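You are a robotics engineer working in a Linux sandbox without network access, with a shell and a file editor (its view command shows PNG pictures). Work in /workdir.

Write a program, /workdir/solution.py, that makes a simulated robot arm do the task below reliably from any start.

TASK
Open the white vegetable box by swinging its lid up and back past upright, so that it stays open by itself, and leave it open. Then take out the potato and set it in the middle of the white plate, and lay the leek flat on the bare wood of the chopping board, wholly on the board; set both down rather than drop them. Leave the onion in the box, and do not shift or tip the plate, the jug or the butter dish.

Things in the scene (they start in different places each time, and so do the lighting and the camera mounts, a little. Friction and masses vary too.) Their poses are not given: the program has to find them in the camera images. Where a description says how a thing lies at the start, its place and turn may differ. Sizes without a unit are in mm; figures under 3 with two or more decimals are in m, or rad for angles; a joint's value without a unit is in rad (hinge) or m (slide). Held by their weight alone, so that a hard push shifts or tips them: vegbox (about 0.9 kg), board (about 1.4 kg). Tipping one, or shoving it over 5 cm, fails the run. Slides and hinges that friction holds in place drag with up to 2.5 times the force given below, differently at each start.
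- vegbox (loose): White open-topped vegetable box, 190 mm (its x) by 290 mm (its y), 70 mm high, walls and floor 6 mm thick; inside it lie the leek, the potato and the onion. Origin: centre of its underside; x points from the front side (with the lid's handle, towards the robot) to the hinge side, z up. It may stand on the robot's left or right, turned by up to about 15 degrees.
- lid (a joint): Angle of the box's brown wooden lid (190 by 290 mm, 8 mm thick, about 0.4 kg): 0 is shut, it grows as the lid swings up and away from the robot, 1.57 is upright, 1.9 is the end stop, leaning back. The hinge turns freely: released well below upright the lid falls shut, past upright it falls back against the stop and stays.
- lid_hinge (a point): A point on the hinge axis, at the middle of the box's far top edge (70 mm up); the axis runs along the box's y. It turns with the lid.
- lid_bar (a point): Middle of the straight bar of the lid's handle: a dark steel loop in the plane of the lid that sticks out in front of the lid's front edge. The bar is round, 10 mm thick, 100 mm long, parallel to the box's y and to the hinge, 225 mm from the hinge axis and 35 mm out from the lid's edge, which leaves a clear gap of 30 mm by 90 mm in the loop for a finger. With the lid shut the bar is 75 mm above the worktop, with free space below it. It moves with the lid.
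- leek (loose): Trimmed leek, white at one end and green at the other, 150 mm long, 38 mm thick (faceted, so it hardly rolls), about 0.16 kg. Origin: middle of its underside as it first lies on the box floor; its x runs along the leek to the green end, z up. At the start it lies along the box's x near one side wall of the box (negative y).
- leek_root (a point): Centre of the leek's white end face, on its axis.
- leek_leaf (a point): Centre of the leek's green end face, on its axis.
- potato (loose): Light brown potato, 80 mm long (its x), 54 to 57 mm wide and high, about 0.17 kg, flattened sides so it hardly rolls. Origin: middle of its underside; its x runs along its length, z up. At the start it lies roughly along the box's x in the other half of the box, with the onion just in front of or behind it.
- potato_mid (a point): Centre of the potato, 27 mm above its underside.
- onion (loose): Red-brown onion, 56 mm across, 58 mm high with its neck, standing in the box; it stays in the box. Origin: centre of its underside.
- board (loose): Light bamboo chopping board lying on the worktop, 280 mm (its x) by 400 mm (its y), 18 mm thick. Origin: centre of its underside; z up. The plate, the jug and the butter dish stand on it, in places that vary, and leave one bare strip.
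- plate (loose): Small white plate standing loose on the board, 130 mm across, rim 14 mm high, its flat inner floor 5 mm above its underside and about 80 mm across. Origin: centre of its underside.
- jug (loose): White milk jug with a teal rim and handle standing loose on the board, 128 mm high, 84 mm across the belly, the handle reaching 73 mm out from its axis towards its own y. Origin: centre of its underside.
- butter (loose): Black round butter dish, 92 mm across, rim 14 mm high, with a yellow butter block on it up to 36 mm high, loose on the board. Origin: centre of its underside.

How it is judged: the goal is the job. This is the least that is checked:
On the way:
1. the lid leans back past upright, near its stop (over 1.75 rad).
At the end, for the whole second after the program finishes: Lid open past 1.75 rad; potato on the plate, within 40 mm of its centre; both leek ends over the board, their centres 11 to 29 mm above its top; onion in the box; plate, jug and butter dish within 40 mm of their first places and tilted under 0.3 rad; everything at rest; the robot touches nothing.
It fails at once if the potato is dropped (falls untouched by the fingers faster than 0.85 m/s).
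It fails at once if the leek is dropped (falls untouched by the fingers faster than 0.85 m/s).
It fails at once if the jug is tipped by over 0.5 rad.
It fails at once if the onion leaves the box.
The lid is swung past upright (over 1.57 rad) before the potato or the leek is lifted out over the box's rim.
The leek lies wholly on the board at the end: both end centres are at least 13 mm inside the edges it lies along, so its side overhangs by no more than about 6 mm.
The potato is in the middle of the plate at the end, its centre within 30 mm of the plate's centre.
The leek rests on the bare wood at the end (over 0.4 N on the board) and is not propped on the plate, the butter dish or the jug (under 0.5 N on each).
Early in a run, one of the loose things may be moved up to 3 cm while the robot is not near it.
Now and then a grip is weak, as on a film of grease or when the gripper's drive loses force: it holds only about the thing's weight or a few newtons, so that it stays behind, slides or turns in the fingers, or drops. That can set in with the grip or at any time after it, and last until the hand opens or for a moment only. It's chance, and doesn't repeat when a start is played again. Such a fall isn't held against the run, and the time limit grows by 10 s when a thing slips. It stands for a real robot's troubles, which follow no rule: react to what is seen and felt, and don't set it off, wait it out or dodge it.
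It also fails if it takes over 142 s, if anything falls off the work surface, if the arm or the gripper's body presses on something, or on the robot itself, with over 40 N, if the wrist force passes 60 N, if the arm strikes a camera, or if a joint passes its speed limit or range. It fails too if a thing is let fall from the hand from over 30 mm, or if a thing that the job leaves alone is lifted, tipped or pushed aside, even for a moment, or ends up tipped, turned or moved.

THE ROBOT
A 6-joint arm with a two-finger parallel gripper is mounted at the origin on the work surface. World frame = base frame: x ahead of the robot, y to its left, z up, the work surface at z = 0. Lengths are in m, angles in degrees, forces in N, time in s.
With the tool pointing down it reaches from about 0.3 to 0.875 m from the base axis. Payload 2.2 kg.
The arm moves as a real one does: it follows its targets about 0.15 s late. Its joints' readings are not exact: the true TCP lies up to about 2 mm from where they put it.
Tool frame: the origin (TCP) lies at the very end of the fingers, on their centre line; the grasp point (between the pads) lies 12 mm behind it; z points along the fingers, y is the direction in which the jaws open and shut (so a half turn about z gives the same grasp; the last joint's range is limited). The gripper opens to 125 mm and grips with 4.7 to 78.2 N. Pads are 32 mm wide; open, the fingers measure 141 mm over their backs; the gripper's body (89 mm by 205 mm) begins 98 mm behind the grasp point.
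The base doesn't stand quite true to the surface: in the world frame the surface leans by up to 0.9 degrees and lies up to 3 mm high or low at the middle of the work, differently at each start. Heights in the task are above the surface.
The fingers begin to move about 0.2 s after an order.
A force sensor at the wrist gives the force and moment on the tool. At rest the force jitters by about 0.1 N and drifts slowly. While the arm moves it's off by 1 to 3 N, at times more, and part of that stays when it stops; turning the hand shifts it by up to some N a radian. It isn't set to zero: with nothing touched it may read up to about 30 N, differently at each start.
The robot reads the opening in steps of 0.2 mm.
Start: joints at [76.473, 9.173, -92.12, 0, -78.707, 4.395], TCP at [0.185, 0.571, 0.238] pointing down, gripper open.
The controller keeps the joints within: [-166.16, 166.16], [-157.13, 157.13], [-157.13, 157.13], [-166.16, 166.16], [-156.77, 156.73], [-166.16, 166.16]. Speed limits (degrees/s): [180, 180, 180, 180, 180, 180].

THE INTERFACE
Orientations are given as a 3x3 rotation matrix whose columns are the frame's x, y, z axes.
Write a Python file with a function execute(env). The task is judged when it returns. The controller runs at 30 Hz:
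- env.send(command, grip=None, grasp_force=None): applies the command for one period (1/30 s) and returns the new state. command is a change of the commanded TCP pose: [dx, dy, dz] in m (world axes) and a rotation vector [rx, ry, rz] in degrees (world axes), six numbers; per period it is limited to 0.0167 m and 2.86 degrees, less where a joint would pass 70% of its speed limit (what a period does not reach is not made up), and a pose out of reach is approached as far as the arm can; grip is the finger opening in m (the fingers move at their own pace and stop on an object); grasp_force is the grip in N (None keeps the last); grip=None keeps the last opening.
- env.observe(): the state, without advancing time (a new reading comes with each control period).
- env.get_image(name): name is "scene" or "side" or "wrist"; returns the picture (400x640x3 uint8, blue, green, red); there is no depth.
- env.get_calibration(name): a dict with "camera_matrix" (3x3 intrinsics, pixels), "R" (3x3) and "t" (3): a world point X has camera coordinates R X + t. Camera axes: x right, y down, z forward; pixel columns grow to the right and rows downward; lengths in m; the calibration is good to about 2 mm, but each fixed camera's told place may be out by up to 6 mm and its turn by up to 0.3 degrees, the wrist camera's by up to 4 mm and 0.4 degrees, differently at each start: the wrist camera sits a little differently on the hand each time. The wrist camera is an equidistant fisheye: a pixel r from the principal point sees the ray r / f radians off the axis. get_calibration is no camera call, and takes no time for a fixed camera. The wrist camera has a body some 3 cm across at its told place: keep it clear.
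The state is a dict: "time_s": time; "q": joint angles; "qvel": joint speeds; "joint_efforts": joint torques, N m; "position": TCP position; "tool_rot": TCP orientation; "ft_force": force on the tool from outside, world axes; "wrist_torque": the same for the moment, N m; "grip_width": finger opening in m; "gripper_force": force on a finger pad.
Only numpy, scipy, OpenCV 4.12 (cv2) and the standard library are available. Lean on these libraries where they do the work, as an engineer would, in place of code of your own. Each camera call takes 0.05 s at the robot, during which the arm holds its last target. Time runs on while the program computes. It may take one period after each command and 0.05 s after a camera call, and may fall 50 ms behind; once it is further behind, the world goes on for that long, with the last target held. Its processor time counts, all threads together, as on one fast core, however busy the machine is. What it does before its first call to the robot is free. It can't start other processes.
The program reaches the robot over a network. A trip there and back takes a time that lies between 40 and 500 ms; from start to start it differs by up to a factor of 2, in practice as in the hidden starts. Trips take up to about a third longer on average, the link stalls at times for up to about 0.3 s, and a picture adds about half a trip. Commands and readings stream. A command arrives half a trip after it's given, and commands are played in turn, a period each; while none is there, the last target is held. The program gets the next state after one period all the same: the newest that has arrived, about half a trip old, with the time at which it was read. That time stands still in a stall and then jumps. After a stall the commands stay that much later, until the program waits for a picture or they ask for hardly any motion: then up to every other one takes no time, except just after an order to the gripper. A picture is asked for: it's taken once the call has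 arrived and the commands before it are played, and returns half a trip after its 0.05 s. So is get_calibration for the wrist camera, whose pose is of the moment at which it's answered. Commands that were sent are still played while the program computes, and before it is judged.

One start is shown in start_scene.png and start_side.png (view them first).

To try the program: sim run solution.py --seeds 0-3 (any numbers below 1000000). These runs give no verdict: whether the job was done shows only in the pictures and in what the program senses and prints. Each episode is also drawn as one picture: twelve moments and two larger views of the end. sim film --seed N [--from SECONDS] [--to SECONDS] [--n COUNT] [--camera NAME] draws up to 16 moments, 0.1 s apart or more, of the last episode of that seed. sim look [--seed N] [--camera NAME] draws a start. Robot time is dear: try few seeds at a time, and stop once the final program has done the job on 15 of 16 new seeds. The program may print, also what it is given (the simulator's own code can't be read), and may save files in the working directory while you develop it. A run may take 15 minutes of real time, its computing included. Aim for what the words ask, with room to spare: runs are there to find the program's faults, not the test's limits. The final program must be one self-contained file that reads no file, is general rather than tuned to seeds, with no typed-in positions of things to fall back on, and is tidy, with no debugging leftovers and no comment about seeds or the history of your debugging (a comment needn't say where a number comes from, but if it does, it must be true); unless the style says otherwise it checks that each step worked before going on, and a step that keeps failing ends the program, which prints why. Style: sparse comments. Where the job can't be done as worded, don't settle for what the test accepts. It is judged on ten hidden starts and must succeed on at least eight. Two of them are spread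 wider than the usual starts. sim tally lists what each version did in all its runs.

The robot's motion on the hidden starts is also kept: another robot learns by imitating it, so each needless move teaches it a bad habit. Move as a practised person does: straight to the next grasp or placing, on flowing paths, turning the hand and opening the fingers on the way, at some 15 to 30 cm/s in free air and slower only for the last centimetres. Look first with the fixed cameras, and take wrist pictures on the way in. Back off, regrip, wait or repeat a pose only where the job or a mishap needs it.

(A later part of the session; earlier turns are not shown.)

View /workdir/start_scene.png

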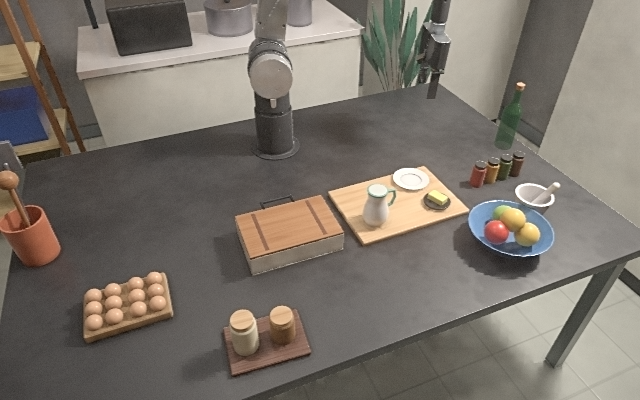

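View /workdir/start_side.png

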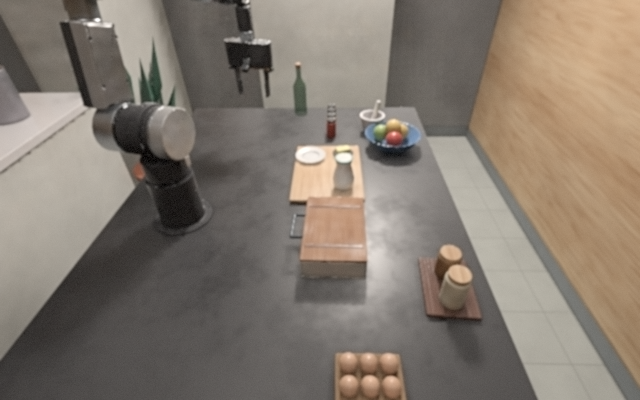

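View /workdir/pics/film_22_0.png

```bash
cd /workdir; python3 pics.py runs/r214615_5337.pkl t.png; python3 pics.py runs/r214615_5338.pkl t2.png; python3 -c "
import cv2,numpy as np;cv2.imwrite('t.png',np.vstack([cv2.imread('t.png'),cv2.imread('t2.png')]))"
cat > plot.py <<'E'
import pickle,sys,numpy as np,cv2
ims=[]
for f in sys.argv[1:]:
    d=pickle.load(open(f,'rb'));S=[l[3] for l in d['log']]
    t=np.array([s['time_s'] for s in S]);P=np.array([s['position'] for s in S]);F=np.array([s['ft_force'] for s in S]);F-=F[0]
    W=np.array([s['grip_width'] for s in S]);G=np.array([s['gripper_force'] for s in S])
    im=np.full((380,1900,3),255,'u1');T=max(40,t[-1]);X=t/T*1400
    def ln(x,y,c): cv2.polylines(im,[np.int32(np.c_[x,y]*4)],False,c,1,cv2.LINE_AA,2)
    for k in range(0,int(T),2): ln([k/T*1400]*2,[0,380],(225,)*3); cv2.putText(im,str(k),(int(k/T*1400),375),0,.4,0)
    for k in (-10,0,10,20): ln([0,1400],[120-k*4]*2,(200,)*3)
    for i,c in enumerate(((0,0,255),(0,160,0),(255,0,0))): ln(X,120-F[:,i]*4,c)
    ln(X,360-P[:,2]*500,(255,0,0));ln(X,360-W*1000,(0,160,0));ln(X,360-G*3,(0,160,200))
    u,ix=np.unique(t,return_index=True);v=np.linalg.norm(np.gradient(P[ix],u,axis=0),axis=1);ln(u/T*1400,360-v*500,(0,0,0))
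    ln(1650-P[:,1]*400,370-P[:,2]*500,(255,0,0));ln(1650-P[:,1]*400,290-P[:,0]*400,(0,0,255))
    cv2.putText(im,f,(5,15),0,.5,0);ims.append(im)
cv2.imwrite('p.png',np.vstack(ims))
E
python3 plot.py runs/r214615*
```

View /workdir/t.png

View /workdir/p.png

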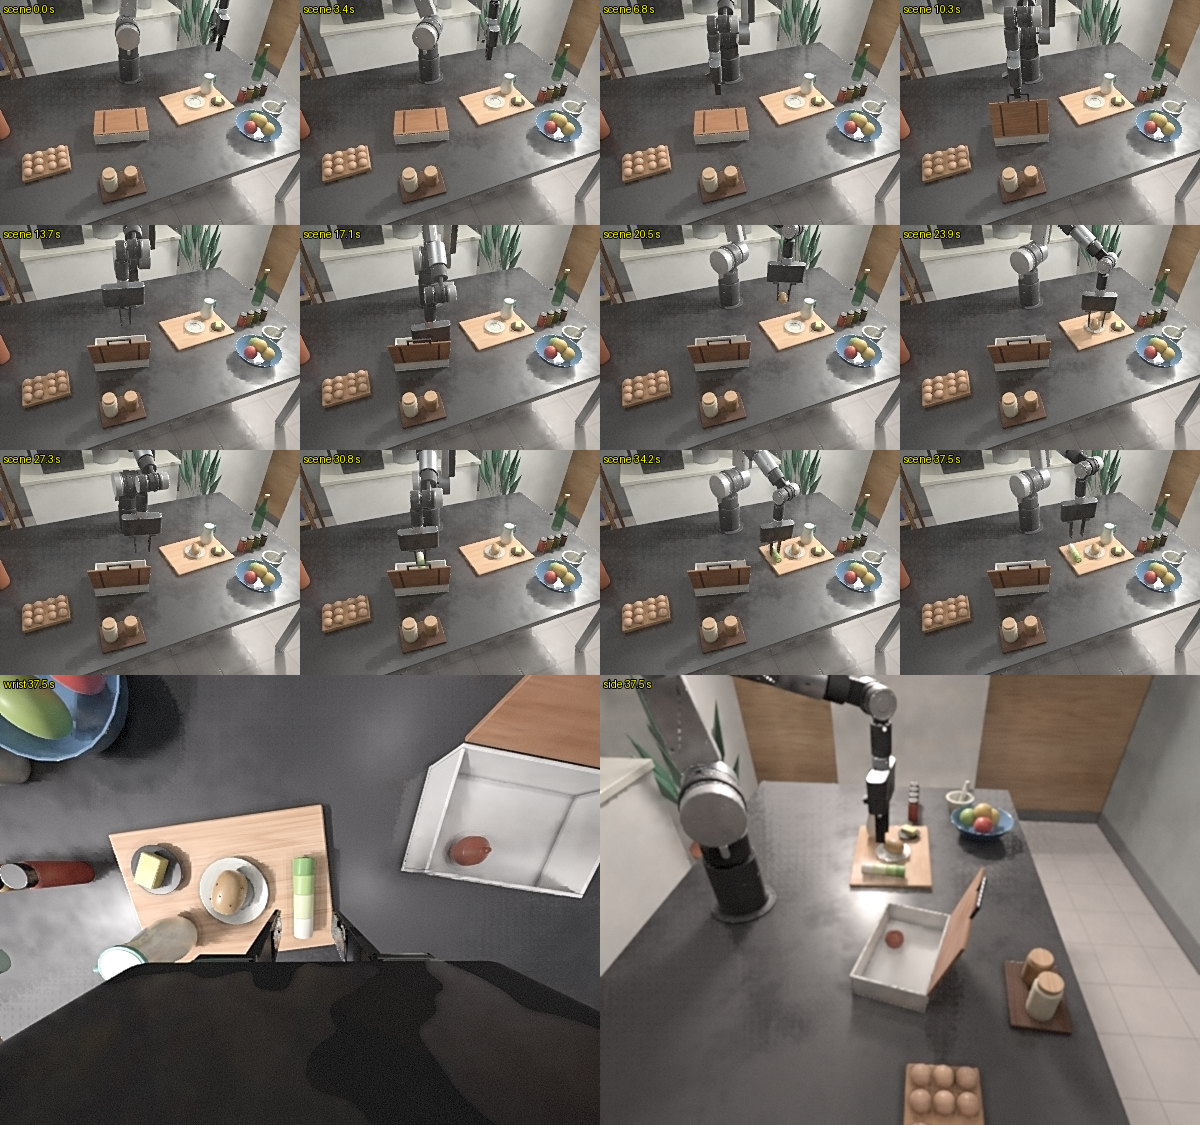

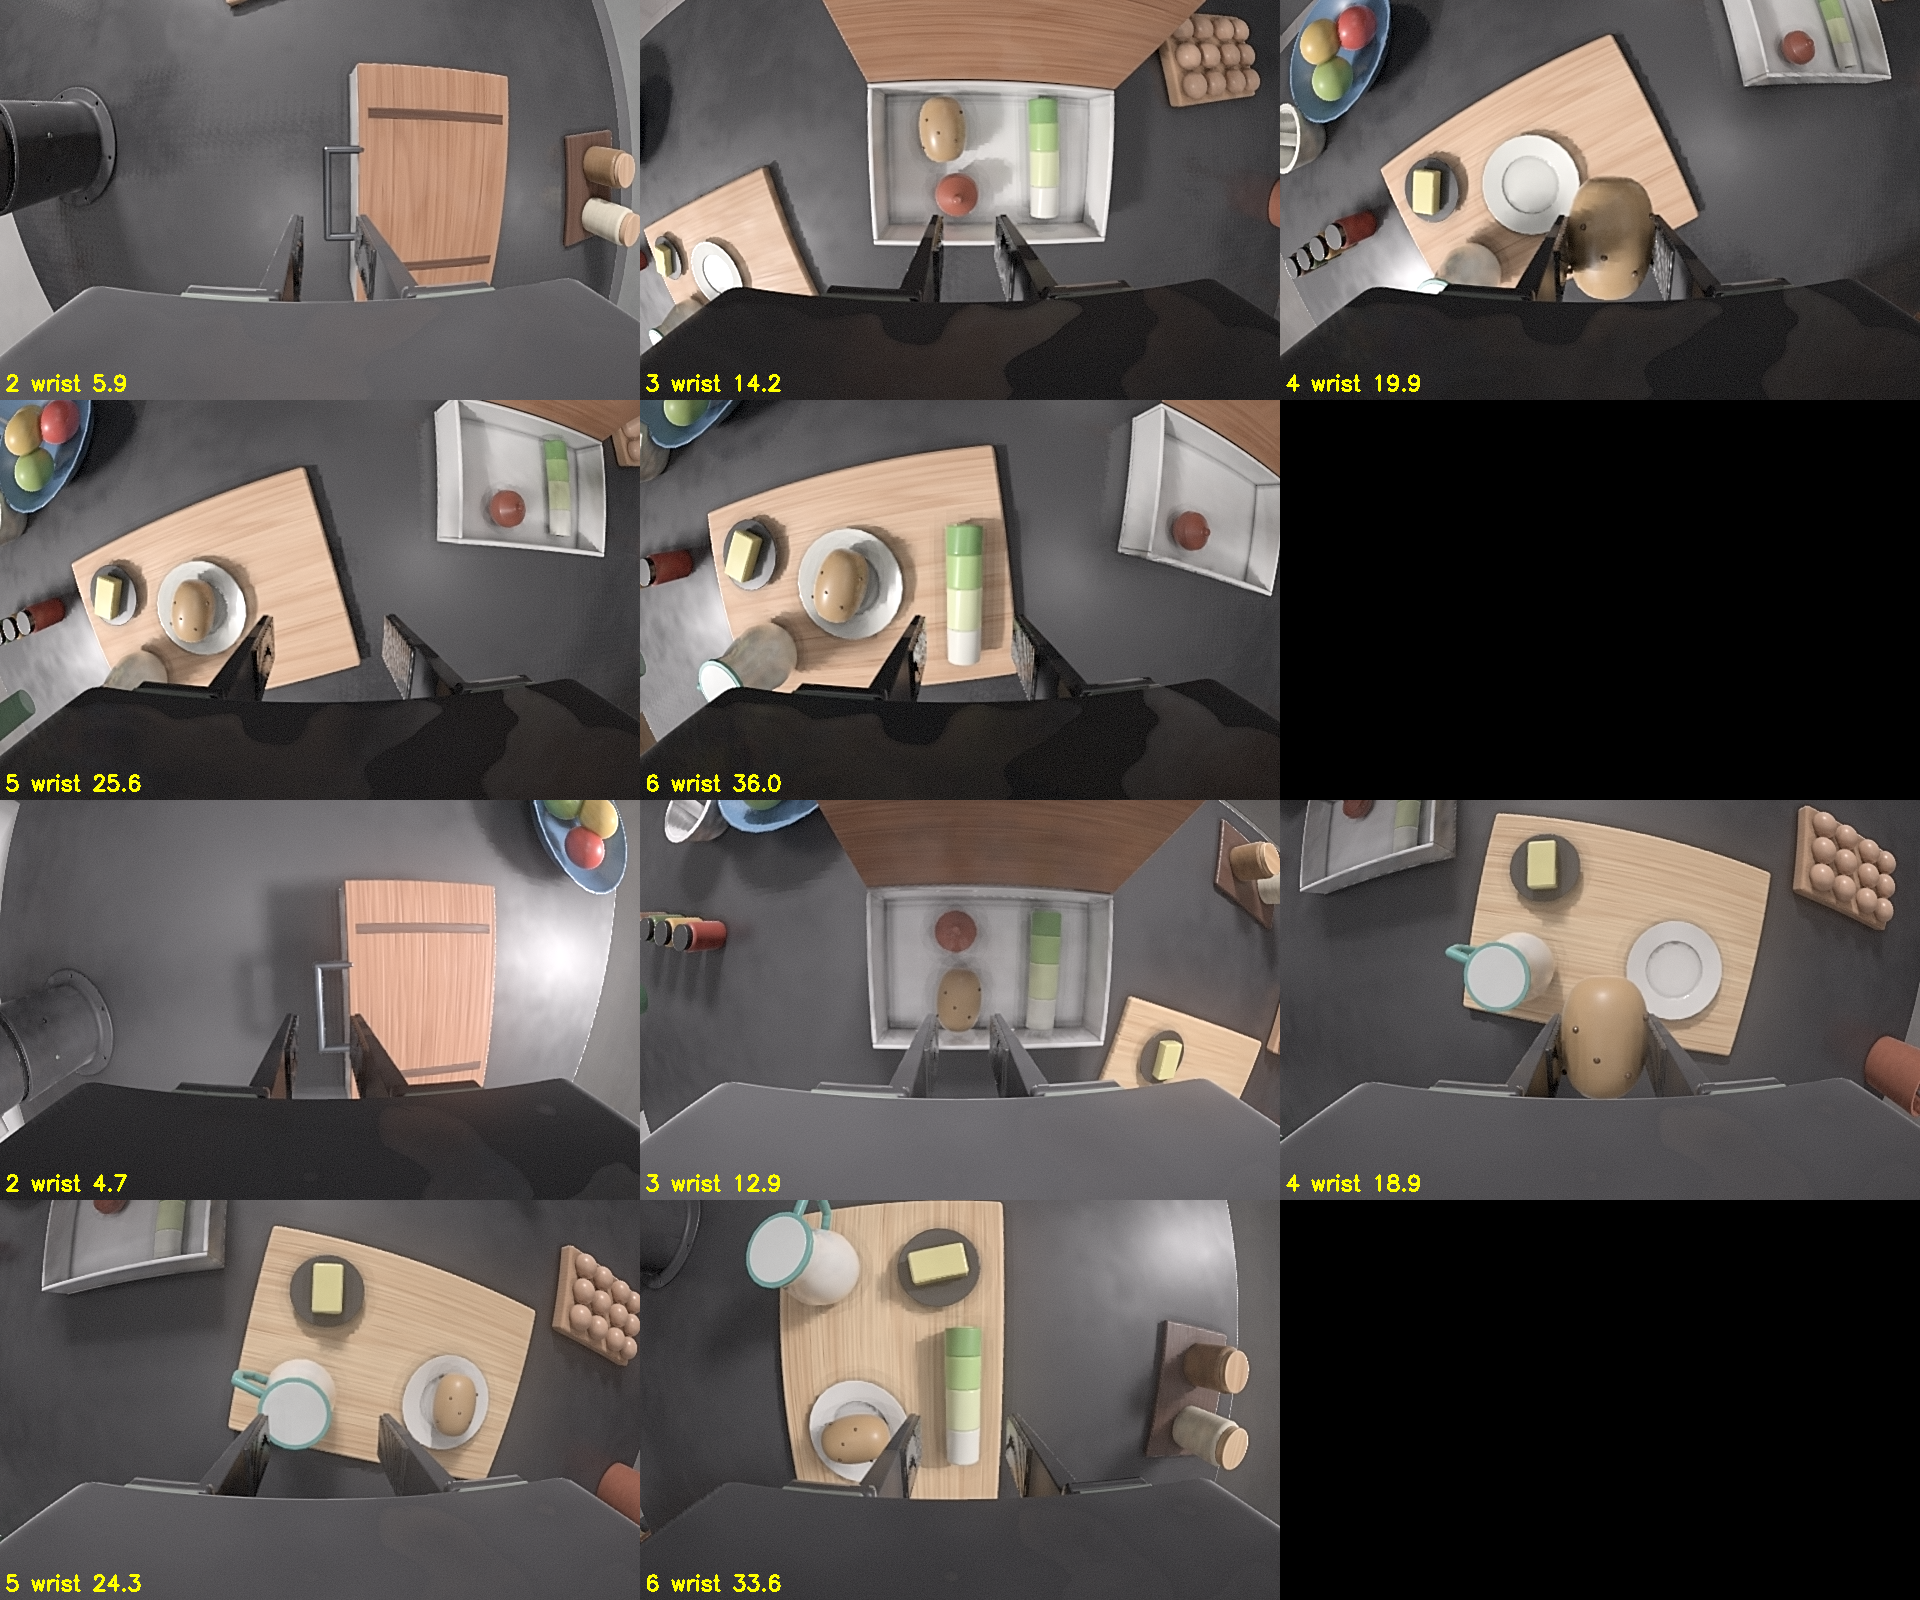

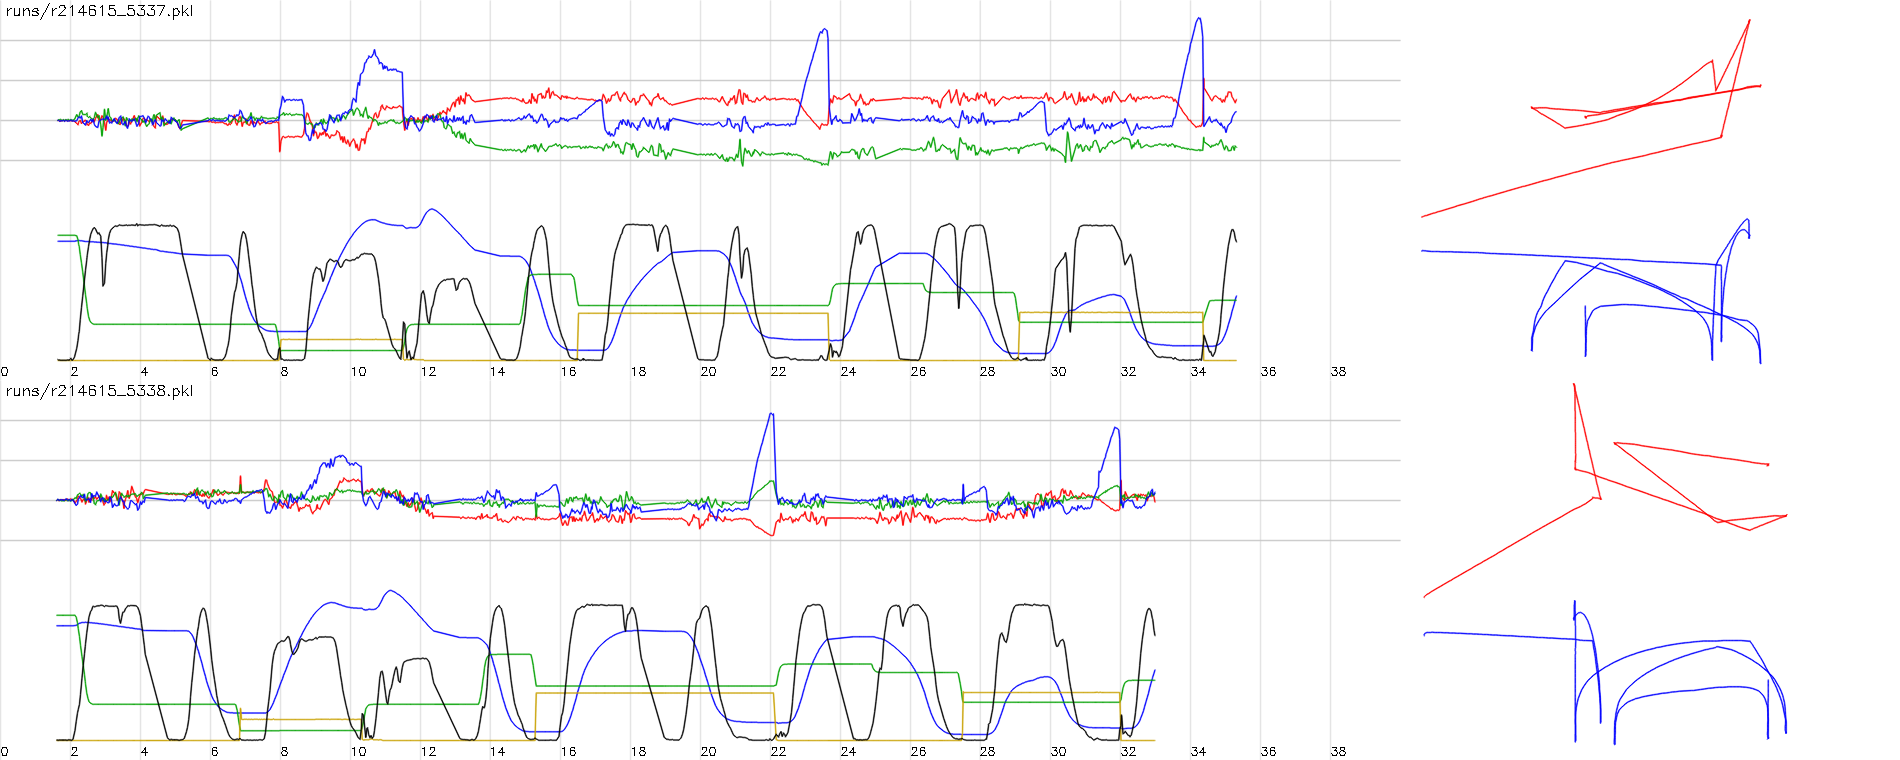

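```bash
cd /workdir; python3 - <<'E'
s=open('solution.py').read()
def rep(a,b):
    global s
    assert s.count(a)==1,(a,s.count(a)); s=s.replace(a,b)
def between(a,b,new):
    global s
    i=s.index(a); j=s.index(b,i); s=s[:i]+new+s[j:]
rep('BAR_OPENING, BAR_DEPTH, BAR_GRIP = 0.036, 0.016, 7.0','BAR_OPENING, BAR_DEPTH, BAR_CREEP, BAR_GRIP = 0.036, 0.0175, 0.003, 6.5')
rep('GRIP = 16.0','GRIP, FINGER_ROOM = 11.0, 0.015')
rep('from collections import deque, namedtuple','from collections import Counter, deque, namedtuple')
rep('''    """A step went wrong in a way that another try may mend."""
''','''    """A step went wrong, at a place if known, in a way that another try may mend."""

    def __init__(self, what, where=None):
        super().__init__(what)
        self.where = where
''')
between('class View:','class Colours','''def fisheye(rays, K):
    r = np.hypot(rays[..., 0], rays[..., 1]) + 1e-9
    return rays[..., :2] * (np.arctan2(r, rays[..., 2]) / r)[..., None] * np.diag(K)[:2] + K[:2, 2]


def pinhole(rays, K):
    return (rays @ K.T)[..., :2] / rays[..., 2:]


class View:
    """A picture with its camera; the fourth channel is 1 where the hand does not hide the scene."""

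    def __init__(self, image, camera_matrix, R, t, lens=pinhole, unhidden=1):
        self.pixels = np.dstack([image, np.broadcast_to(unhidden, image.shape[:2])]).astype(np.float32)
        self.K, self.R, self.t, self.lens = camera_matrix, R, t, lens
        self.eye = -R.T @ t

    def project(self, points):
        return self.lens(points @ self.R.T + self.t, self.K)

    def sample(self, uv):
        return cv2.remap(self.pixels, uv.astype(np.float32), None, cv2.INTER_LINEAR)

    def colours(self, points):
        sampled = self.sample(self.project(points))
        return Colours(sampled[..., :3], sampled[..., 3] > 0.99)


''')
rep('''    radius, height = 0.092, LEEK.half[1]

''','''    radius, height = 0.1, LEEK.half[1]

    def __init__(self, slant):
        self.slant = slant

''')
rep('''        depth = np.minimum(LEEK.half[1] - np.abs(y), LEEK.half[0] - x)
''','''        across = (rot_z(-yaw)[:2, :2] @ self.slant)[1]
        depth = np.minimum(LEEK.half[1] * np.hypot(1, across) - np.abs(y), LEEK.half[0] - x)
''')
rep('''        inner = mean_over(size < 0.9)
        return [1.25 * inner - 0.25 * mean_over((size > 1.1) & (size < 1.35)) * 1.0, edge * np.cos(2 * normal), edge * np.sin(2 * normal)]
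''','''        skin = 1.25 * mean_over(size < 0.9) - 0.25 * mean_over((size > 1.1) & (size < 1.35))
        return [skin, edge * np.cos(2 * normal), edge * np.sin(2 * normal)]
''')
rep('''Leek() if veg is LEEK else Potato(sight[:2] / sight[2])''','''(Leek if veg is LEEK else Potato)(sight[:2] / sight[2])''')
rep('''        self.last_score = score
        if score < 0.3:
            return None
        self.vegetables[veg.name] = pose
        return pose
''','''        pose[2] = self.ground(pose)
        return pose if score > 0.3 else None
''')
rep('''Look for the potato or the leek near `guess`; remembers and returns its pose, or None.''','''Pose of the potato or the leek near `guess`, or None.''')
between('    def update_board(self','    def find_tableware','''    def update_board(self, view, tolerance=0.0):
        board = self.track_slab(view, self.board, BOARD, BOARD_TOP, 0.0)
        if board is not None and distance(board, self.board) >= tolerance:
            self.board = board
        self.views = [(older, 0.7 * weight) for older, weight in self.views[-5:]] + [(view, 1.0)]
        self.find_tableware()

''')
rep('if score < 0.04:','if score < 0.02:')
between('class Arm:','def execute(','''class Arm:
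    def __init__(self, env):
        self.env = env
        calibration = env.get_calibration("wrist")
        self.state = env.observe()
        R, p = self.state["tool_rot"] @ DOWN, self.state["position"]
        self.camera_matrix = calibration["camera_matrix"]
        self.mount_R, self.mount_t = calibration["R"] @ R, calibration["R"] @ p + calibration["t"]
        self.eye = -self.mount_R.T @ self.mount_t
        self.target = hand_pose(p, np.arctan2(R[1, 0], R[0, 0]))
        self.opening, self.grip, self.closed = self.state["grip_width"], GRIP, False
        self.held_width = self.load = None
        self.rest_force = self.state["ft_force"]
        self.history = deque(maxlen=60)

    def prisms(self, opening=None):
        """The fingers, the gripper's body, the wrist camera and the load."""
        finger = (opening or self.held_width or self.opening) / 2 + 0.005
        prisms = [(0, finger, 0.016, 0.005, 0), (0, -finger, 0.016, 0.005, 0),
                  (0, 0, 0.045, 0.103, 0.105), (*self.eye[:2], 0.019, 0.019, self.eye[2] - 0.019)]
        if self.load:
            prisms.append((*self.load.offset[:2], *self.load.half, self.load.offset[2]))
        return prisms

    def to_pixels(self, hand_points):
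        return fisheye(hand_points @ self.mount_R.T + self.mount_t, self.camera_matrix)

    def unhidden(self):
        """Mask of the wrist picture that the hand and its load leave free."""
        mask = cv2.fillPoly(np.ones((400, 640), np.uint8), [np.int32(GRIPPER_IN_PICTURE)], 0)
        left, right, _, _, *load = self.prisms()
        for (x, y, half_x, half_y, bottom), top in zip([left, right, *load], (0.11, 0.11, 0.035)):
            corners = np.array(list(product((x - half_x, x + half_x), (y - half_y, y + half_y), (bottom, top))))
            cv2.fillConvexPoly(mask, cv2.convexHull(np.int32(self.to_pixels(corners))), 0)
        return cv2.erode(mask, np.ones((9, 9), np.uint8))

    def view(self, image):
        R = self.mount_R @ (self.state["tool_rot"] @ DOWN).T
        return View(image, self.camera_matrix, R, self.mount_t - R @ self.state["position"], fisheye, self.unhidden())

    def send(self, pose):
        turn = Rotation.from_matrix(hand_rotation(pose) @ hand_rotation(self.target).T).as_rotvec(degrees=True)
        self.state = self.env.send([*(pose - self.target)[:3], *turn],
                                   grip=0.0 if self.closed else self.opening, grasp_force=self.grip)
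        self.target = pose.copy()
        self.history.append(self.state)

    def lost_hold(self):
        if not self.held_width:
            return False
        limp = len(self.history) > 12 and all(s["gripper_force"] < 0.05 for s in list(self.history)[-12:])
        return self.state["grip_width"] < 0.7 * self.held_width or limp

    def force(self):
        return np.linalg.norm(self.state["ft_force"] - self.rest_force)

    def mishap(self, what):
        return Mishap(what, self.state["position"])

    def let_go(self):
        self.closed, self.held_width, self.load = False, None, None

    def follow(self, path, speed=SPEED, gentle_start=False, gentle_end=False):
        poses = timed(path, speed, gentle_start, gentle_end)
        least_force = np.inf
        for i, pose in enumerate(poses):
            self.send(pose)
            least_force = min(least_force, self.force())
            if self.lost_hold():
                mishap = self.mishap("it slipped out of the fingers")
                for k in np.cumsum(np.linspace(0.85, 0, 7)):
                    self.send(np.array([np.interp(i + k, range(len(poses)), column) for column in poses.T]))
                raise mishap
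            if self.force() > least_force + BUMP:
                mishap = self.mishap("the hand met something")
                touch = np.linalg.norm(poses[:i + 1, :3] - mishap.where, axis=1).argmin()
                for earlier in poses[max(0, touch - 4):i][::-1]:
                    self.send(earlier)
                raise mishap

    def look(self):
        """A wrist picture with the arm at rest."""
        for _ in range(7):
            self.send(self.target)
        image = self.env.get_image("wrist")
        self.state = self.env.observe()
        for _ in range(RATE):
            if np.abs(self.state["qvel"]).max() < 2:
                break
            self.send(self.target)
        angles = Rotation.from_matrix(self.state["tool_rot"] @ DOWN).as_euler("ZYX")
        angles[0] += 2 * np.pi * np.round((self.target[3] - angles[0]) / (2 * np.pi))
        self.target = np.r_[self.state["position"], angles]
        self.rest_force = self.state["ft_force"]
        if self.lost_hold():
            raise self.mishap("it slipped out of the fingers")
        return self.view(image)

    def close(self, grip, narrowest, widest):
        self.closed, self.grip = True, grip
        widths = deque(maxlen=3)
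        for _ in range(2 * RATE):
            before = self.state["time_s"]
            self.send(self.target)
            if self.state["time_s"] > before:
                widths.append(self.state["grip_width"])
            stopped = len(widths) == 3 and np.ptp(widths) < 0.0005
            if stopped and widths[-1] < self.opening - 0.003:
                break
        if not narrowest <= self.state["grip_width"] <= widest:
            raise self.mishap(f"the fingers closed to {1000 * self.state['grip_width']:.0f} mm")
        self.held_width = self.state["grip_width"]
        self.history.clear()

    def release(self, opening, ease=0.0):
        self.opening = opening
        self.let_go()
        start = self.target
        for k in range(11):
            self.send(start + UP * ease * min(1, (k + 1) / 3))

    def touch_down(self):
        """Creep down until the load is felt to rest; returns how far the target is then below the hand."""
        z = self.target[2]
        free = [s["ft_force"][2] for s in self.history if s["position"][2] > z + 0.02]
        free = np.median(free[-15:]) if free else self.rest_force[2]
        for tick in range(6 * RATE):
            if self.lost_hold():
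                raise self.mishap("it slipped out of the fingers")
            pressed = np.median([s["ft_force"][2] for s in list(self.history)[-3:]]) > free + 2.2
            arrived = self.state["position"][2] < z + 0.003 or tick > RATE
            if pressed and arrived:
                return np.clip(self.state["position"][2] - self.target[2], 0, 0.005)
            creep = 0 if pressed else np.interp(tick / RATE, (1.5, 3), (0.002, 0.005))
            self.send(self.target - UP * creep / RATE)
        raise self.mishap("nothing was felt under it")


# ---------------------------------------------------------------- the job

class Job:
    def __init__(self, env):
        views = [View(env.get_image(name), **env.get_calibration(name)) for name in ("scene", "side")]
        self.scene = Scene(views)
        self.arm = Arm(env)

    def plan_path(self, goal, rise, descend):
        """The shortest clear curve to `goal`, leaving and arriving upright where asked."""
        start = self.arm.target
        prisms, obstacles = self.arm.prisms(), self.scene.obstacles()
        end_gaps = clearance(np.array([start, goal]), prisms, obstacles)
        options = []
        for lift, inward in product((0, 0.04, 0.08, 0.13, 0.19, 0.26), (0, 0.06, 0.13)):
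            lead = [start + UP * h * (0.05 + lift) for h in (0.6, 1)] if rise else []
            tail = [goal + UP * h * (0.07 + lift) for h in (1, 0.6)] if descend else []
            middle = ((lead[-1] if rise else start + UP * lift) + (tail[0] if descend else goal + UP * lift)) / 2
            radius = np.hypot(*middle[:2])
            middle[:2] *= max(radius - inward, NEAREST + 0.03) / radius
            controls = [start, *lead, *([middle] if distance(start, goal) > 0.1 else []), *tail, goal]
            path = spline(controls, 36)
            options.append((path_lengths(path).sum(), path, controls))
        least, chosen = np.inf, None
        for length, path, controls in sorted(options, key=lambda option: option[0]):
            if length > least:
                break
            near_ends = [gap - 0.002 + 0.3 * distance(path, end) for gap, end in zip(end_gaps, (start, goal))]
            wanted = np.minimum(np.min(near_ends, 0), 0.03)
            shortfall = max(0, (wanted - clearance(path, prisms, obstacles)).max(), overreach(path).max())
            if length + 30 * shortfall < least:
                least, chosen = length + 30 * shortfall, controls
        return spline(chosen, 150)

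    def move(self, goal, rise=False, descend=False):
        rise = rise or self.arm.target[2] < 0.15
        self.arm.follow(self.plan_path(goal, rise, descend), gentle_start=rise and bool(self.arm.load), gentle_end=descend)

    def look_from(self, pose, rise=False):
        self.move(pose, rise)
        return self.arm.look()

    def look_at(self, points, then):
        """A picture of `points`, taken from where they show best on the way to the pose `then`."""
        arm, jug = self.arm, self.scene.jug
        x, y = (points.min(0) + points.max(0))[:2] / 2
        yaws = np.unique(np.round([arm.target[3], then[3], (arm.target[3] + then[3]) / 2, self.scene.board[3]], 1))
        poses = np.array(list(product(x + np.arange(-0.2, 0.11, 0.04), y + np.arange(-0.16, 0.17, 0.04),
                                      (LOOK_HEIGHT, LOOK_HEIGHT + 0.04, 0.34), yaws, arm.target[4:5], [0])))
        poses = poses[(np.hypot(*poses.T[:2]) > NEAREST) & (overreach(poses) < 0) & (np.abs(wrist_angle(poses)) < WRIST_LIMIT)]
        R = hand_rotation(poses)
        uv = arm.to_pixels((points - poses[:, None, :3]) @ R)
        seen = cv2.remap(arm.unhidden(), np.float32(uv), None, cv2.INTER_NEAREST) > 0
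        rays = (poses[:, :3] + R @ arm.eye)[:, None] - points
        slant = rays[..., :2] / rays[..., 2:]
        for height in (0.06, 0.11):
            rise = jug[2] + height - points[:, 2:]
            seen &= (rise[:, 0] < 0) | (distance(points[:, :2] + slant * rise, jug) > 0.042)
        way = sum(np.linalg.norm(poses[:, :3] - end[:3], axis=1) + 0.15 * np.abs(poses[:, 3] - end[3]) for end in (arm.target, then))
        obstacles = self.scene.obstacles()
        cramped = clearance(poses, arm.prisms(), obstacles[obstacles[:, 2] > 0.12]) < 0.035
        costs = way + 1.2 * (1 - seen.mean(1)) + 0.2 * (slant ** 2).sum(-1).mean(1) + 10 * cramped
        return self.look_from(poses[costs.argmin()])

    def swing_lid(self):
        """Pull the bar along its arc; it pivots between the pads and creeps towards their tips."""
        arm, box = self.arm, self.scene.box
        angles = np.linspace(0, LID_RELEASE, 100)
        arc = np.array([hand_pose(p, box[3] + np.pi / 2) for p in to_world(box, on_lid(angles, 0.225))])
        lean = max(0, overreach(arc[-1]) + 0.01) / WRIST_LENGTH
        arc[:, 5] = -lean * angles / LID_RELEASE
        arc[:, :3] -= (BAR_DEPTH - BAR_CREEP * np.sin(angles))[:, None] * hand_rotation(arc)[:, :, 2]
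        self.move(arc[0], descend=True)
        arm.close(BAR_GRIP, 0.006, 0.014)
        self.scene.lid_angle = LID_STOP
        arm.follow(arc, speed=0.2, gentle_end=True)
        arm.release(BAR_OPENING + 0.02)

    def open_box(self):
        """Returns a picture into the open box."""
        arm, scene = self.arm, self.scene
        for _ in range(TRIES):
            arm.let_go()
            arm.opening = BAR_OPENING
            try:
                over_bar = hand_pose(to_world(scene.box, [-0.13, 0, LOOK_HEIGHT]), scene.box[3] + np.pi / 2)
                scene.update_box(self.look_from(over_bar, rise=scene.lid_angle > 0))
                if scene.lid_angle == 0:
                    self.swing_lid()
                arm.opening = 2 * (POTATO.half[1] + FINGER_ROOM)
                over_box = hand_pose(to_world(scene.box, [-0.025, 0.04, LOOK_HEIGHT]), scene.box[3])
                view = self.look_from(over_box, rise=arm.target[2] > LOOK_HEIGHT + 0.02)
                scene.update_box(view)
                if scene.lid_angle > 0:
                    return view
                raise Mishap("it fell shut")
            except Mishap as mishap:
                print(f"lid: {mishap}")
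        raise GiveUp("the lid would not stay open")

    def cheapest(self, poses, gaps, enough, costs=0):
        """Index and cost of the pose with the most room, up to `enough`, and the least turning and travel."""
        costs = (costs - np.minimum(gaps, enough) + 0.004 * np.abs(poses[:, 3] - self.arm.target[3])
                 + 0.01 * distance(poses, self.arm.target) + (np.abs(wrist_angle(poses)) > WRIST_LIMIT))
        return costs.argmin(), costs.min()

    def plan_grasp(self, veg):
        thing, obstacles = self.scene.vegetables[veg.name], self.scene.obstacles(without=[veg.name])
        obstacles = obstacles[np.argsort(distance(obstacles, thing))[:250]]
        shifts = (0, -0.008, 0.008) + ((-0.02, 0.02) if veg is LEEK else ())
        least, chosen = np.inf, None
        for crosswise, room in product((0, 1) if veg is POTATO else (0,), (FINGER_ROOM, 0.009, 0.005)):
            half = veg.half[::-1] if crosswise else veg.half
            yaws = thing[3] % np.pi + np.pi * (np.arange(-2, 2) + crosswise / 2)
            yaw, shift, pitch = np.array(list(product(yaws, shifts, (0, -0.06, -0.12, -0.2, 0.12)))).T
            poses = np.column_stack([thing[0] + shift * np.cos(yaw), thing[1] + shift * np.sin(yaw),
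                                     np.full_like(yaw, thing[2] + veg.tip_height), yaw, pitch, np.zeros_like(yaw)])
            opening = 2 * (half[1] + room)
            gaps = clearance(poses, self.arm.prisms(opening), obstacles)
            costs = 0.5 * np.abs(shift) + 0.02 * np.abs(pitch) + 0.012 * crosswise - 0.8 * room
            i, cost = self.cheapest(poses, gaps, 0.016, costs)
            if cost < least:
                least, chosen = cost, (poses[i], opening, Load(veg, np.array([-shift[i], 0, -veg.tip_height]), half))
            if gaps[i] >= 0.016:
                break
        return chosen

    def pick(self, veg):
        pose, self.arm.opening, load = self.plan_grasp(veg)
        self.move(pose, descend=True)
        self.arm.close(GRIP, 2 * load.half[1] - 0.012, 2 * load.half[1] + 0.012)
        self.arm.load = load
        del self.scene.vegetables[veg.name]

    def placing_poses(self, spots):
        """Hand poses that put the load down at each of the given poses."""
        poses = np.column_stack([spots, np.tile(self.arm.target[4:], (len(spots), 1))])
        poses[:, :3] -= Rotation.from_euler("z", spots[:, 3]).apply(self.arm.load.offset)
        return poses

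    def release_opening(self):
        return self.arm.held_width + 0.022

    def plan_potato(self):
        plate = self.scene.plate
        yaws = self.arm.target[3] + np.radians(np.arange(-120, 121, 10))
        poses = self.placing_poses(np.array([[*plate[:2], plate[2] + PLATE_FLOOR, yaw] for yaw in yaws]))
        gaps = clearance(poses, self.arm.prisms(self.release_opening()), self.scene.obstacles(without=["plate"]))
        return poses[self.cheapest(poses, gaps, 0.025)[0]]

    def leek_margin(self, spots):
        """How far the leek would lie inside the board's edges."""
        turn = spots[..., 3] - self.scene.board[3]
        c, s = np.abs(np.cos(turn)), np.abs(np.sin(turn))
        extent = np.stack([LEEK.half[0] * c + LEEK.half[1] * s, LEEK.half[0] * s + LEEK.half[1] * c], -1)
        return inset(self.scene.board, BOARD - extent, spots)

    def plan_leek(self):
        scene = self.scene
        obstacles = scene.obstacles()
        obstacles = obstacles[inset(scene.board, BOARD, obstacles) > -0.1]
        prisms = self.arm.prisms(self.release_opening())
        centre, span = np.zeros(3), np.array([0.11, 0.17, np.pi])
        for counts in ((15, 21, 25), (7, 7, 5)):
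            axes = [np.linspace(c - s, c + s, n) for c, s, n in zip(centre, span, counts)]
            local = np.stack(np.meshgrid(*axes), -1).reshape(-1, 3)
            spots = np.column_stack([to_world(scene.board, local * [1, 1, 0] + [0, 0, BOARD_TOP]), scene.board[3] + local[:, 2]])
            margins = self.leek_margin(spots)
            free = margins > 0
            for thing, radius in ((scene.plate, PLATE_RADIUS), (scene.butter, BUTTER_RADIUS), (scene.jug, JUG_RADIUS)):
                free &= distance(spots, thing) > radius + LEEK.half[1]
            poses = self.placing_poses(spots[free])
            gaps = np.minimum(clearance(poses, prisms, obstacles), margins[free])
            i, _ = self.cheapest(poses, gaps, 0.025)
            centre, span = local[free][i], np.array([0.015, 0.015, 0.13])
        if gaps[i] < 0:
            raise GiveUp("there is no bare strip for the leek")
        return poses[i]

    def put_down(self, pose):
        load = self.arm.load
        self.move(pose + 0.0005 * UP, descend=True)
        self.arm.release(self.release_opening(), ease=self.arm.touch_down())
        crosswise = load.half[0] < load.half[1]
        self.scene.vegetables[load.veg.name] = np.r_[to_world(pose, load.offset), pose[3] + crosswise * np.pi / 2]

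    def confirm(self, view, veg):
        expected = self.scene.vegetables[veg.name]
        pose = self.scene.find_vegetable(view, veg, expected, 0.06)
        if pose is None:
            raise Mishap("it is not where it was set down", expected)
        self.scene.vegetables[veg.name] = pose

    def serve_potato(self):
        scene = self.scene
        plate = to_world(scene.plate, ring(PLATE_RADIUS + 0.01, DISH_RIM, 12))
        points = np.vstack([plate, to_world(scene.jug, ring(JUG_RADIUS, JUG_RIM, 8)),
                            to_world(scene.butter, ring(BUTTER_RADIUS, DISH_RIM, 5)),
                            to_world(scene.board, outline(BOARD, BOARD_TOP, 0.14)[0])])
        scene.update_board(self.look_at(points, self.plan_potato()))
        self.put_down(self.plan_potato())

        leek = scene.vegetables["leek"]
        points = np.vstack([to_world(scene.plate, ring(0.05, 0.03, 12)), to_world(leek, outline(LEEK.half, 0.02, 0.06)[0])])
        view = self.look_at(points, hand_pose(leek, scene.box[3]))
        scene.update_board(view, tolerance=0.01)
        self.confirm(view, POTATO)
        found = scene.find_vegetable(view, LEEK, leek, 0.06)
        if self.in_place(POTATO) and (found is None or distance(found, leek) > 0.012):
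            self.search(LEEK, [leek])

    def serve_leek(self):
        self.put_down(self.plan_leek())
        above = hand_pose([*self.arm.target[:2], LOOK_HEIGHT - 0.04], self.arm.target[3])
        self.confirm(self.look_from(above), LEEK)

    def in_place(self, veg):
        scene, pose = self.scene, self.scene.vegetables.get(veg.name)
        if pose is None:
            return False
        if veg is POTATO:
            return distance(pose, scene.plate) < 0.02
        gap = clearance(hand_pose(pose, pose[3])[None], [(0, 0, *LEEK.half, 0)], scene.obstacles(without=["leek", "jug"]))
        return self.leek_margin(pose) > 0 and gap[0] > 0

    def look_down_on(self, place, radius):
        centre = np.r_[place[:2], 0, 0]
        points = to_world(centre, np.vstack([ring(radius, 0.04, 10), ring(radius / 2, 0.04, 10)]))
        return self.look_at(points, hand_pose([*place[:2], LOOK_HEIGHT], self.scene.box[3]))

    def search(self, veg, places):
        """Find a vegetable that got away, and whatever it may have moved."""
        scene = self.scene
        for place in places:
            view = self.look_down_on(place, 0.1)
            pose = scene.find_vegetable(view, veg, np.r_[view.eye[:2], 0, 0], 0.24)
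            if pose is not None and distance(pose, view.eye) > 0.15:
                view = self.look_down_on(pose, veg.half[0] + 0.02)
                pose = scene.find_vegetable(view, veg, pose, 0.05)
            if pose is not None:
                break
        else:
            raise GiveUp(f"the {veg.name} is nowhere to be seen")
        if inset(scene.box, BOX, pose) > -0.05:
            scene.update_box(view)
            scene.update_onion(view)
            if scene.lid_angle == 0:
                raise GiveUp("the lid has fallen shut")
        if inset(scene.board, BOARD, pose) > -0.05:
            scene.update_board(view, tolerance=0.006)
        scene.vegetables[veg.name] = pose
        other = LEEK if veg is POTATO else POTATO
        if distance(scene.vegetables[other.name], view.eye) < 0.2:
            moved = scene.find_vegetable(view, other, scene.vegetables[other.name], 0.06)
            if moved is not None:
                scene.vegetables[other.name] = moved

    def transfer(self, veg):
        arm = self.arm
        source = self.scene.vegetables.get(veg.name, arm.target)
        try:
            if not arm.load:
                self.pick(veg)
            if veg is POTATO:
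                self.serve_potato()
            else:
                self.serve_leek()
        except Mishap as mishap:
            print(f"{veg.name}: {mishap}")
            if arm.load and not arm.lost_hold():
                return
            arm.let_go()
            where = mishap.where[:2]
            self.search(veg, [where, source, where - [0.18, 0], where + [0.18, 0]])

    def run(self):
        scene = self.scene
        view = self.open_box()
        scene.update_onion(view)
        for veg in (POTATO, LEEK):
            pose = scene.find_vegetable(view, veg, scene.box, 0.13, lambda p: inset(scene.box, BOX, p) > 0.015)
            if pose is None:
                raise GiveUp(f"the {veg.name} is not to be seen in the box")
            scene.vegetables[veg.name] = pose
        scene.views.append((view, 0.5))
        tries = Counter()
        while pending := [veg for veg in (POTATO, LEEK) if not self.in_place(veg)]:
            veg = pending[0]
            tries[veg.name] += 1
            if tries[veg.name] > TRIES:
                raise GiveUp(f"the {veg.name} could not be put in its place")
            self.transfer(veg)


''')
rep('"veg offset half width"','"veg offset half"')
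rep('DOWN = np.diag([1.0, -1.0, -1.0])','DOWN, UP = np.diag([1.0, -1.0, -1.0]), np.eye(6)[2]')
rep('REACH, SHOULDER_DROP, WRIST_LENGTH = 0.92,','NEAREST, REACH, SHOULDER_DROP, WRIST_LENGTH = 0.32, 0.92,')
rep('TRIES = 4','TRIES, BUMP = 4, 35.0')
rep('JUG_RIM_RADIUS, JUG_RIM = 0.033, 0.125','JUG_RADIUS, JUG_RIM_RADIUS, JUG_RIM = 0.042, 0.033, 0.125')
rep('Jug(), 0.042)','Jug(), JUG_RADIUS)')
rep('jug) > 0.042)','jug) > JUG_RADIUS)')
rep('except GiveUp as reason','except (GiveUp, Mishap) as reason')
open('solution.py','w').write(s)
r=open('rec.py').read()
r=r.replace("(to_local(s.scene.board,r[0]),r[0][3]-s.scene.board[3],r[1],'gap %.4f edge %.4f'%(clearance(r[1][None],s.arm.prisms(s.release_opening(),s.arm.load),s.scene.obstacles())[0],s.leek_margin(r[0])))","(to_local(s.scene.board,r),r,'gap %.4f edge %.4f'%(clearance(r[None],s.arm.prisms(s.release_opening()),s.scene.obstacles())[0],s.leek_margin(r[:4])))")
r=r.replace("_SC=[];","_wrap(Job,'plan_potato',lambda s,r,a:(r,'gap %.4f'%clearance(r[None],s.arm.prisms(s.release_opening()),s.scene.obstacles(without=['plate']))[0]))\n_SC=[];")
r=r.replace("state=s.state))","state=s.state,opening=s.held_width or s.opening))")
open('rec.py','w').write(r)
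E
cat solution.py rec.py > dev.py; sim run dev.py --seeds 2-5 | sed 's/array//g;s/np.float64//g'
```

```text
seed 2: ran (21.19 s, 0.16 s of it while the program computed)
  peaks (forces smoothed over 0.04 s; joint_speed as a share of its limit): {'wrist_N': 10.55, 'joint_speed': 0.37}
  printed:
    /workdir/dev.py:179: RuntimeWarning: invalid value encountered in divide
      return np.clip((x - zero) / (one - zero), 0, 1)
    FILE /workdir/runs/r214939_6903.pkl
      5.7 update_box (([ 0.4369, -0.3369, -0.0051, -0.2081]), 0.0)
      7.8 close (0.0098, ([-1.8,  1.1,  3.6]), ([ 0.3097, -0.3101,  0.0524,  1.3627,  0.    ,  0.    ]))
     13.8 update_box (([ 0.4398, -0.3348, -0.0071, -0.2166]), 1.9)
     13.9 find_vegetable ('potato', ([ 0.4098, -0.2778, -0.0011,  3.0194]), 'd_guess 0.0644', 'Potato 0.69')
     13.9 find_vegetable ('leek', ([ 0.4278, -0.4083, -0.0011,  6.0563]), 'd_guess 0.0745', 'Leek 0.85')
     16.2 close (0.0544, ([-0.1,  0.6,  1.5]), ([ 0.4098, -0.2778,  0.0149, -0.1222,  0.    ,  0.    ]))
     16.2 plan_potato (([ 0.461 ,  0.34  ,  0.039 , -0.1222,  0.    ,  0.    ]), 'gap 0.0259')
    stopped: the butter dish is not to be seen
    ['Slab 0.26', 'Slab 0.19', 'Plate 0.27', 'Plate 0.28', 'Butter 0.20', 'Butter 0.20', 'Jug 0.24', 'Jug 0.24', 'Slab 0.59', 'Onion 0.91', 'Slab 0.66', 'Plate 0.78', 'Plate 1.19', 'Butter 0.68', 'Butter -inf']
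seed 3: ran (35.02 s, 0.4 s of it while the program computed)
  peaks (forces smoothed over 0.04 s; joint_speed as a share of its limit): {'wrist_N': 14.54, 'joint_speed': 0.43}
  printed:
    FILE /workdir/runs/r214939_6904.pkl
      4.3 update_box (([ 0.4565,  0.2924, -0.0004,  0.0442]), 0.0)
      6.5 close (0.0098, ([-2.5, -0.2,  3.3]), ([0.3266, 0.2866, 0.0571, 1.615 , 0.    , 0.    ]))
     12.7 update_box (([ 0.47  ,  0.2942, -0.0021,  0.0404]), 1.9)
     12.8 find_vegetable ('potato', ([0.5105, 0.3602, 0.0039, 0.0349]), 'd_guess 0.0774', 'Potato 0.72')
     12.8 find_vegetable ('leek', ([0.47  , 0.2177, 0.0039, 0.    ]), 'd_guess 0.0765', 'Leek 0.86')
     15.3 close (0.0544, ([ 0. , -1.2,  1.6]), ([ 0.5105,  0.3602,  0.0199,  0.0349, -0.06  ,  0.    ]))
     15.3 plan_potato (([ 0.515 , -0.064 ,  0.039 ,  0.0349, -0.06  ,  0.    ]), 'gap 0.0357')
     18.6 update_board (([ 0.5691, -0.1459, -0.0036, -0.0703]), ([ 0.066,  0.105, -0.061,  0.086,  0.068, -0.118]), 70)
     18.6 plan_potato (([ 0.5141, -0.0559,  0.0354,  0.0014, -0.0584, -0.0009]), 'gap 0.0409')
     21.9 touch_down ((0.0016), ([-1.2, -0.5,  3.6]), ([ 0.5144, -0.0568,  0.0338]), ([ 0.5141, -0.0559,  0.0322,  0.0014, -0.0584, -0.0009]))
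     24.6 update_board (([ 0.5691, -0.1459, -0.0036, -0.0703]), ([ 0.066,  0.105, -0.061,  0.086,  0.069, -0.12 ]), 75)
     24.6 find_vegetable ('potato', ([ 0.5141, -0.0574,  0.0194,  0.    ]), 'd_guess 0.0015', 'Potato 0.67')
     24.7 find_vegetable ('leek', ([0.4715, 0.2177, 0.0039, 0.0349]), 'd_guess 0.0015', 'Leek 0.81')
     27.4 close (0.0382, ([-0.2,  0.1,  0.9]), ([0.47  , 0.2177, 0.0129, 0.    , 0.    , 0.    ]))
     27.4 plan_leek (([-0.0264, -0.041 ,  0.027 ]), ([ 0.5399, -0.1849,  0.0234,  0.0615,  0.    ,  0.    ]), 'gap 0.0259 edge 0.0367')
     31.1 touch_down ((0.0028), ([-0.2,  0.6,  2.4]), ([ 0.5407, -0.1845,  0.0253]), ([ 0.5399, -0.1849,  0.0225,  0.0615,  0.    ,  0.    ]))
     33.5 find_vegetable ('leek', ([ 0.5399, -0.1849,  0.0144,  0.0698]), 'd_guess 0.0000', 'Leek 0.87')
    done: lid open, potato on the plate, leek on the board
    ['Slab 0.18', 'Slab 0.26', 'Plate 0.30', 'Plate 0.30', 'Butter 0.38', 'Butter 0.39', 'Jug 0.27', 'Jug 0.28', 'Slab 0.59', 'Onion 0.91', 'Slab 0.65', 'Plate 1.11', 'Plate 1.11', 'Butter 1.49', 'Butter 1.47', 'Jug 1.83', 'Jug 1.93', 'Slab 0.66', 'Plate 1.66', 'Plate 1.67', 'Butter 1.99', 'Butter 1.95', 'Jug 2.21', 'Jug 2.26']
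seed 4: ran (36.15 s, 0.32 s of it while the program computed)
  peaks (forces smoothed over 0.04 s; joint_speed as a share of its limit): {'wrist_N': 11.91, 'joint_speed': 0.38}
  printed:
    FILE /workdir/runs/r214939_6906.pkl
      6.1 update_box (([ 0.4826, -0.2809, -0.003 , -0.2027]), 0.0)
      8.3 close (0.0091, ([-2.1,  0.4,  4.7]), ([ 0.3553, -0.2547,  0.0545,  1.3681,  0.    ,  0.    ]))
     14.5 update_box (([ 0.4819, -0.2819, -0.0019, -0.2028]), 1.9)
     14.5 find_vegetable ('potato', ([ 0.4504, -0.2339,  0.0041,  3.0194]), 'd_guess 0.0574', 'Potato 0.67')
     14.6 find_vegetable ('leek', ([ 0.4714, -0.3479,  0.0041,  6.0563]), 'd_guess 0.0668', 'Leek 0.81')
     16.9 close (0.0542, ([-0.5, -0.5,  0.6]), ([ 0.4504, -0.2339,  0.0201, -0.1222,  0.    ,  0.    ]))
     16.9 plan_potato (([ 0.572 ,  0.196 ,  0.039 , -0.1222,  0.    ,  0.    ]), 'gap 0.0388')
     19.9 update_board (([ 0.6381,  0.1838, -0.0053, -0.0622]), ([ 0.072, -0.104, -0.061,  0.011,  0.065,  0.111]), 80)
     19.9 plan_potato (([ 0.5781,  0.1988,  0.0337, -0.1012,  0.002 ,  0.0012]), 'gap 0.0480')
     22.4 touch_down ((0.0018), ([-0.4,  0.8,  3.1]), ([0.5787, 0.1996, 0.0343]), ([ 0.5781,  0.1988,  0.0325, -0.1012,  0.002 ,  0.0012]))
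     25.2 update_board (([ 0.6381,  0.1838, -0.0053, -0.0622]), ([ 0.072, -0.104, -0.061,  0.011,  0.065,  0.111]), 80)
     25.3 find_vegetable ('potato', ([ 0.5796,  0.2033,  0.0177, -0.0349]), 'd_guess 0.0047', 'Potato 0.62')
     25.4 find_vegetable ('leek', ([ 0.4714, -0.3509,  0.0041,  6.0563]), 'd_guess 0.0030', 'Leek 0.75')
     28.6 close (0.038, ([0.3, 0.3, 1. ]), ([ 0.4714, -0.3479,  0.0131, -0.2269,  0.    ,  0.    ]))
     28.6 plan_leek (([-0.0521, -0.165 ,  0.027 ]), ([ 0.5758,  0.0223,  0.0217, -0.0622,  0.    ,  0.    ]), 'gap 0.0165 edge 0.0129')
     32.2 touch_down ((0.003), ([-1.2, -0.1,  3.9]), ([0.5769, 0.0218, 0.0238]), ([ 0.5758,  0.0223,  0.0209, -0.0622,  0.    ,  0.    ]))
     34.6 find_vegetable ('leek', ([ 0.5743,  0.0208,  0.0127, -0.0349]), 'd_guess 0.0021', 'Leek 0.86')
    done: lid open, potato on the plate, leek on the board
    ['Slab 0.20', 'Slab 0.17', 'Plate 0.27', 'Plate 0.28', 'Butter 0.22', 'Butter 0.22', 'Jug 0.24', 'Jug 0.24', 'Slab 0.59', 'Onion 0.92', 'Slab 0.63', 'Plate 1.33', 'Plate 1.30', 'Butter 1.05', 'Butter 1.08', 'Jug 1.83', 'Jug 1.93', 'Slab 0.68', 'Plate 1.74', 'Plate 1.72', 'Butter 1.43', 'Butter 1.45', 'Jug 2.35', 'Jug 2.51']
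seed 5: ran (34.86 s, 0.25 s of it while the program computed)
  peaks (forces smoothed over 0.04 s; joint_speed as a share of its limit): {'wrist_N': 22.28, 'joint_speed': 0.42}
  printed:
    FILE /workdir/runs/r214938_6907.pkl
      4.5 update_box (([ 0.5741,  0.2017, -0.0014, -0.1125]), 0.0)
      6.6 close (0.0097, ([ 0. , -0.5,  0.1]), ([0.4449, 0.2163, 0.0561, 1.4583, 0.    , 0.    ]))
     12.8 update_box (([ 0.5856,  0.1975, -0.0024, -0.1215]), 1.9)
     12.8 find_vegetable ('potato', ([ 0.6396,  0.262 ,  0.0036, -0.0349]), 'd_guess 0.0841', 'Potato 0.64')
     12.8 find_vegetable ('leek', ([ 0.5871,  0.124 ,  0.0036, -0.1396]), 'd_guess 0.0735', 'Leek 0.81')
     15.2 close (0.0563, ([-1.4, -0.1,  1.3]), ([ 0.6396,  0.262 ,  0.0196, -0.0349, -0.06  ,  0.    ]))
     15.2 plan_potato (([ 0.566 , -0.154 ,  0.039 , -0.0349, -0.06  ,  0.    ]), 'gap 0.0436')
     18.4 update_board (([ 0.4915, -0.2512, -0.01  , -0.0963]), ([-0.073,  0.113,  0.069,  0.104,  0.062, -0.104]), 95)
     18.4 plan_potato (([ 0.5705, -0.1542,  0.029 , -0.0985, -0.0585, -0.001 ]), 'gap 0.0456')
     21.1 touch_down ((0.0017), ([-0.9,  0.2,  3.2]), ([ 0.5706, -0.1552,  0.0298]), ([ 0.5705, -0.1542,  0.0281, -0.0985, -0.0585, -0.001 ]))
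     23.7 update_board (([ 0.4915, -0.2512, -0.01  , -0.0963]), ([-0.073,  0.113,  0.068,  0.104,  0.063, -0.106]), 95)
     23.8 find_vegetable ('potato', ([ 0.572 , -0.1602,  0.013 ,  2.7925]), 'd_guess 0.0062', 'Potato 0.68')
     23.8 find_vegetable ('leek', ([ 0.5886,  0.1255,  0.0036, -0.1047]), 'd_guess 0.0021', 'Leek 0.78')
     26.3 close (0.038, ([0.7, 0.1, 0.6]), ([ 0.5871,  0.124 ,  0.0126, -0.1396,  0.    ,  0.    ]))
     26.3 plan_leek (([-0.0421, -0.063 ,  0.027 ]), ([ 0.4435, -0.3099,  0.017 ,  0.6241,  0.    ,  0.    ]), 'gap 0.0250 edge 0.0290')
     31.0 touch_down ((0.005), ([-4.2,  4.1, 21.8]), ([ 0.4463, -0.3111,  0.0229]), ([ 0.4435, -0.3099,  0.0169,  0.6241,  0.    ,  0.    ]))
     33.3 find_vegetable ('leek', ([ 0.4465, -0.3144,  0.008 ,  0.6283]), 'd_guess 0.0054', 'Leek 0.88')
    done: lid open, potato on the plate, leek on the board
    ['Slab 0.22', 'Slab 0.23', 'Plate 0.39', 'Plate 0.39', 'Butter 0.37', 'Butter 0.38', 'Jug 0.47', 'Jug 0.48', 'Slab 0.58', 'Onion 0.94', 'Slab 0.67', 'Plate 1.13', 'Plate 1.22', 'Butter 1.50', 'Butter 1.45', 'Jug 0.86', 'Jug 0.94', 'Slab 0.49', 'Plate 1.51', 'Plate 1.58', 'Butter 1.99', 'Butter 2.00', 'Jug 0.60', 'Jug 0.66']
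seed 2 drawn, picture: /workdir/pics/film_26_2.png
seed 3 drawn, picture: /workdir/pics/film_26_3.png
seed 4 drawn, picture: /workdir/pics/film_26_4.png
seed 5 drawn, picture: /workdir/pics/film_26_5.png
4 run
```

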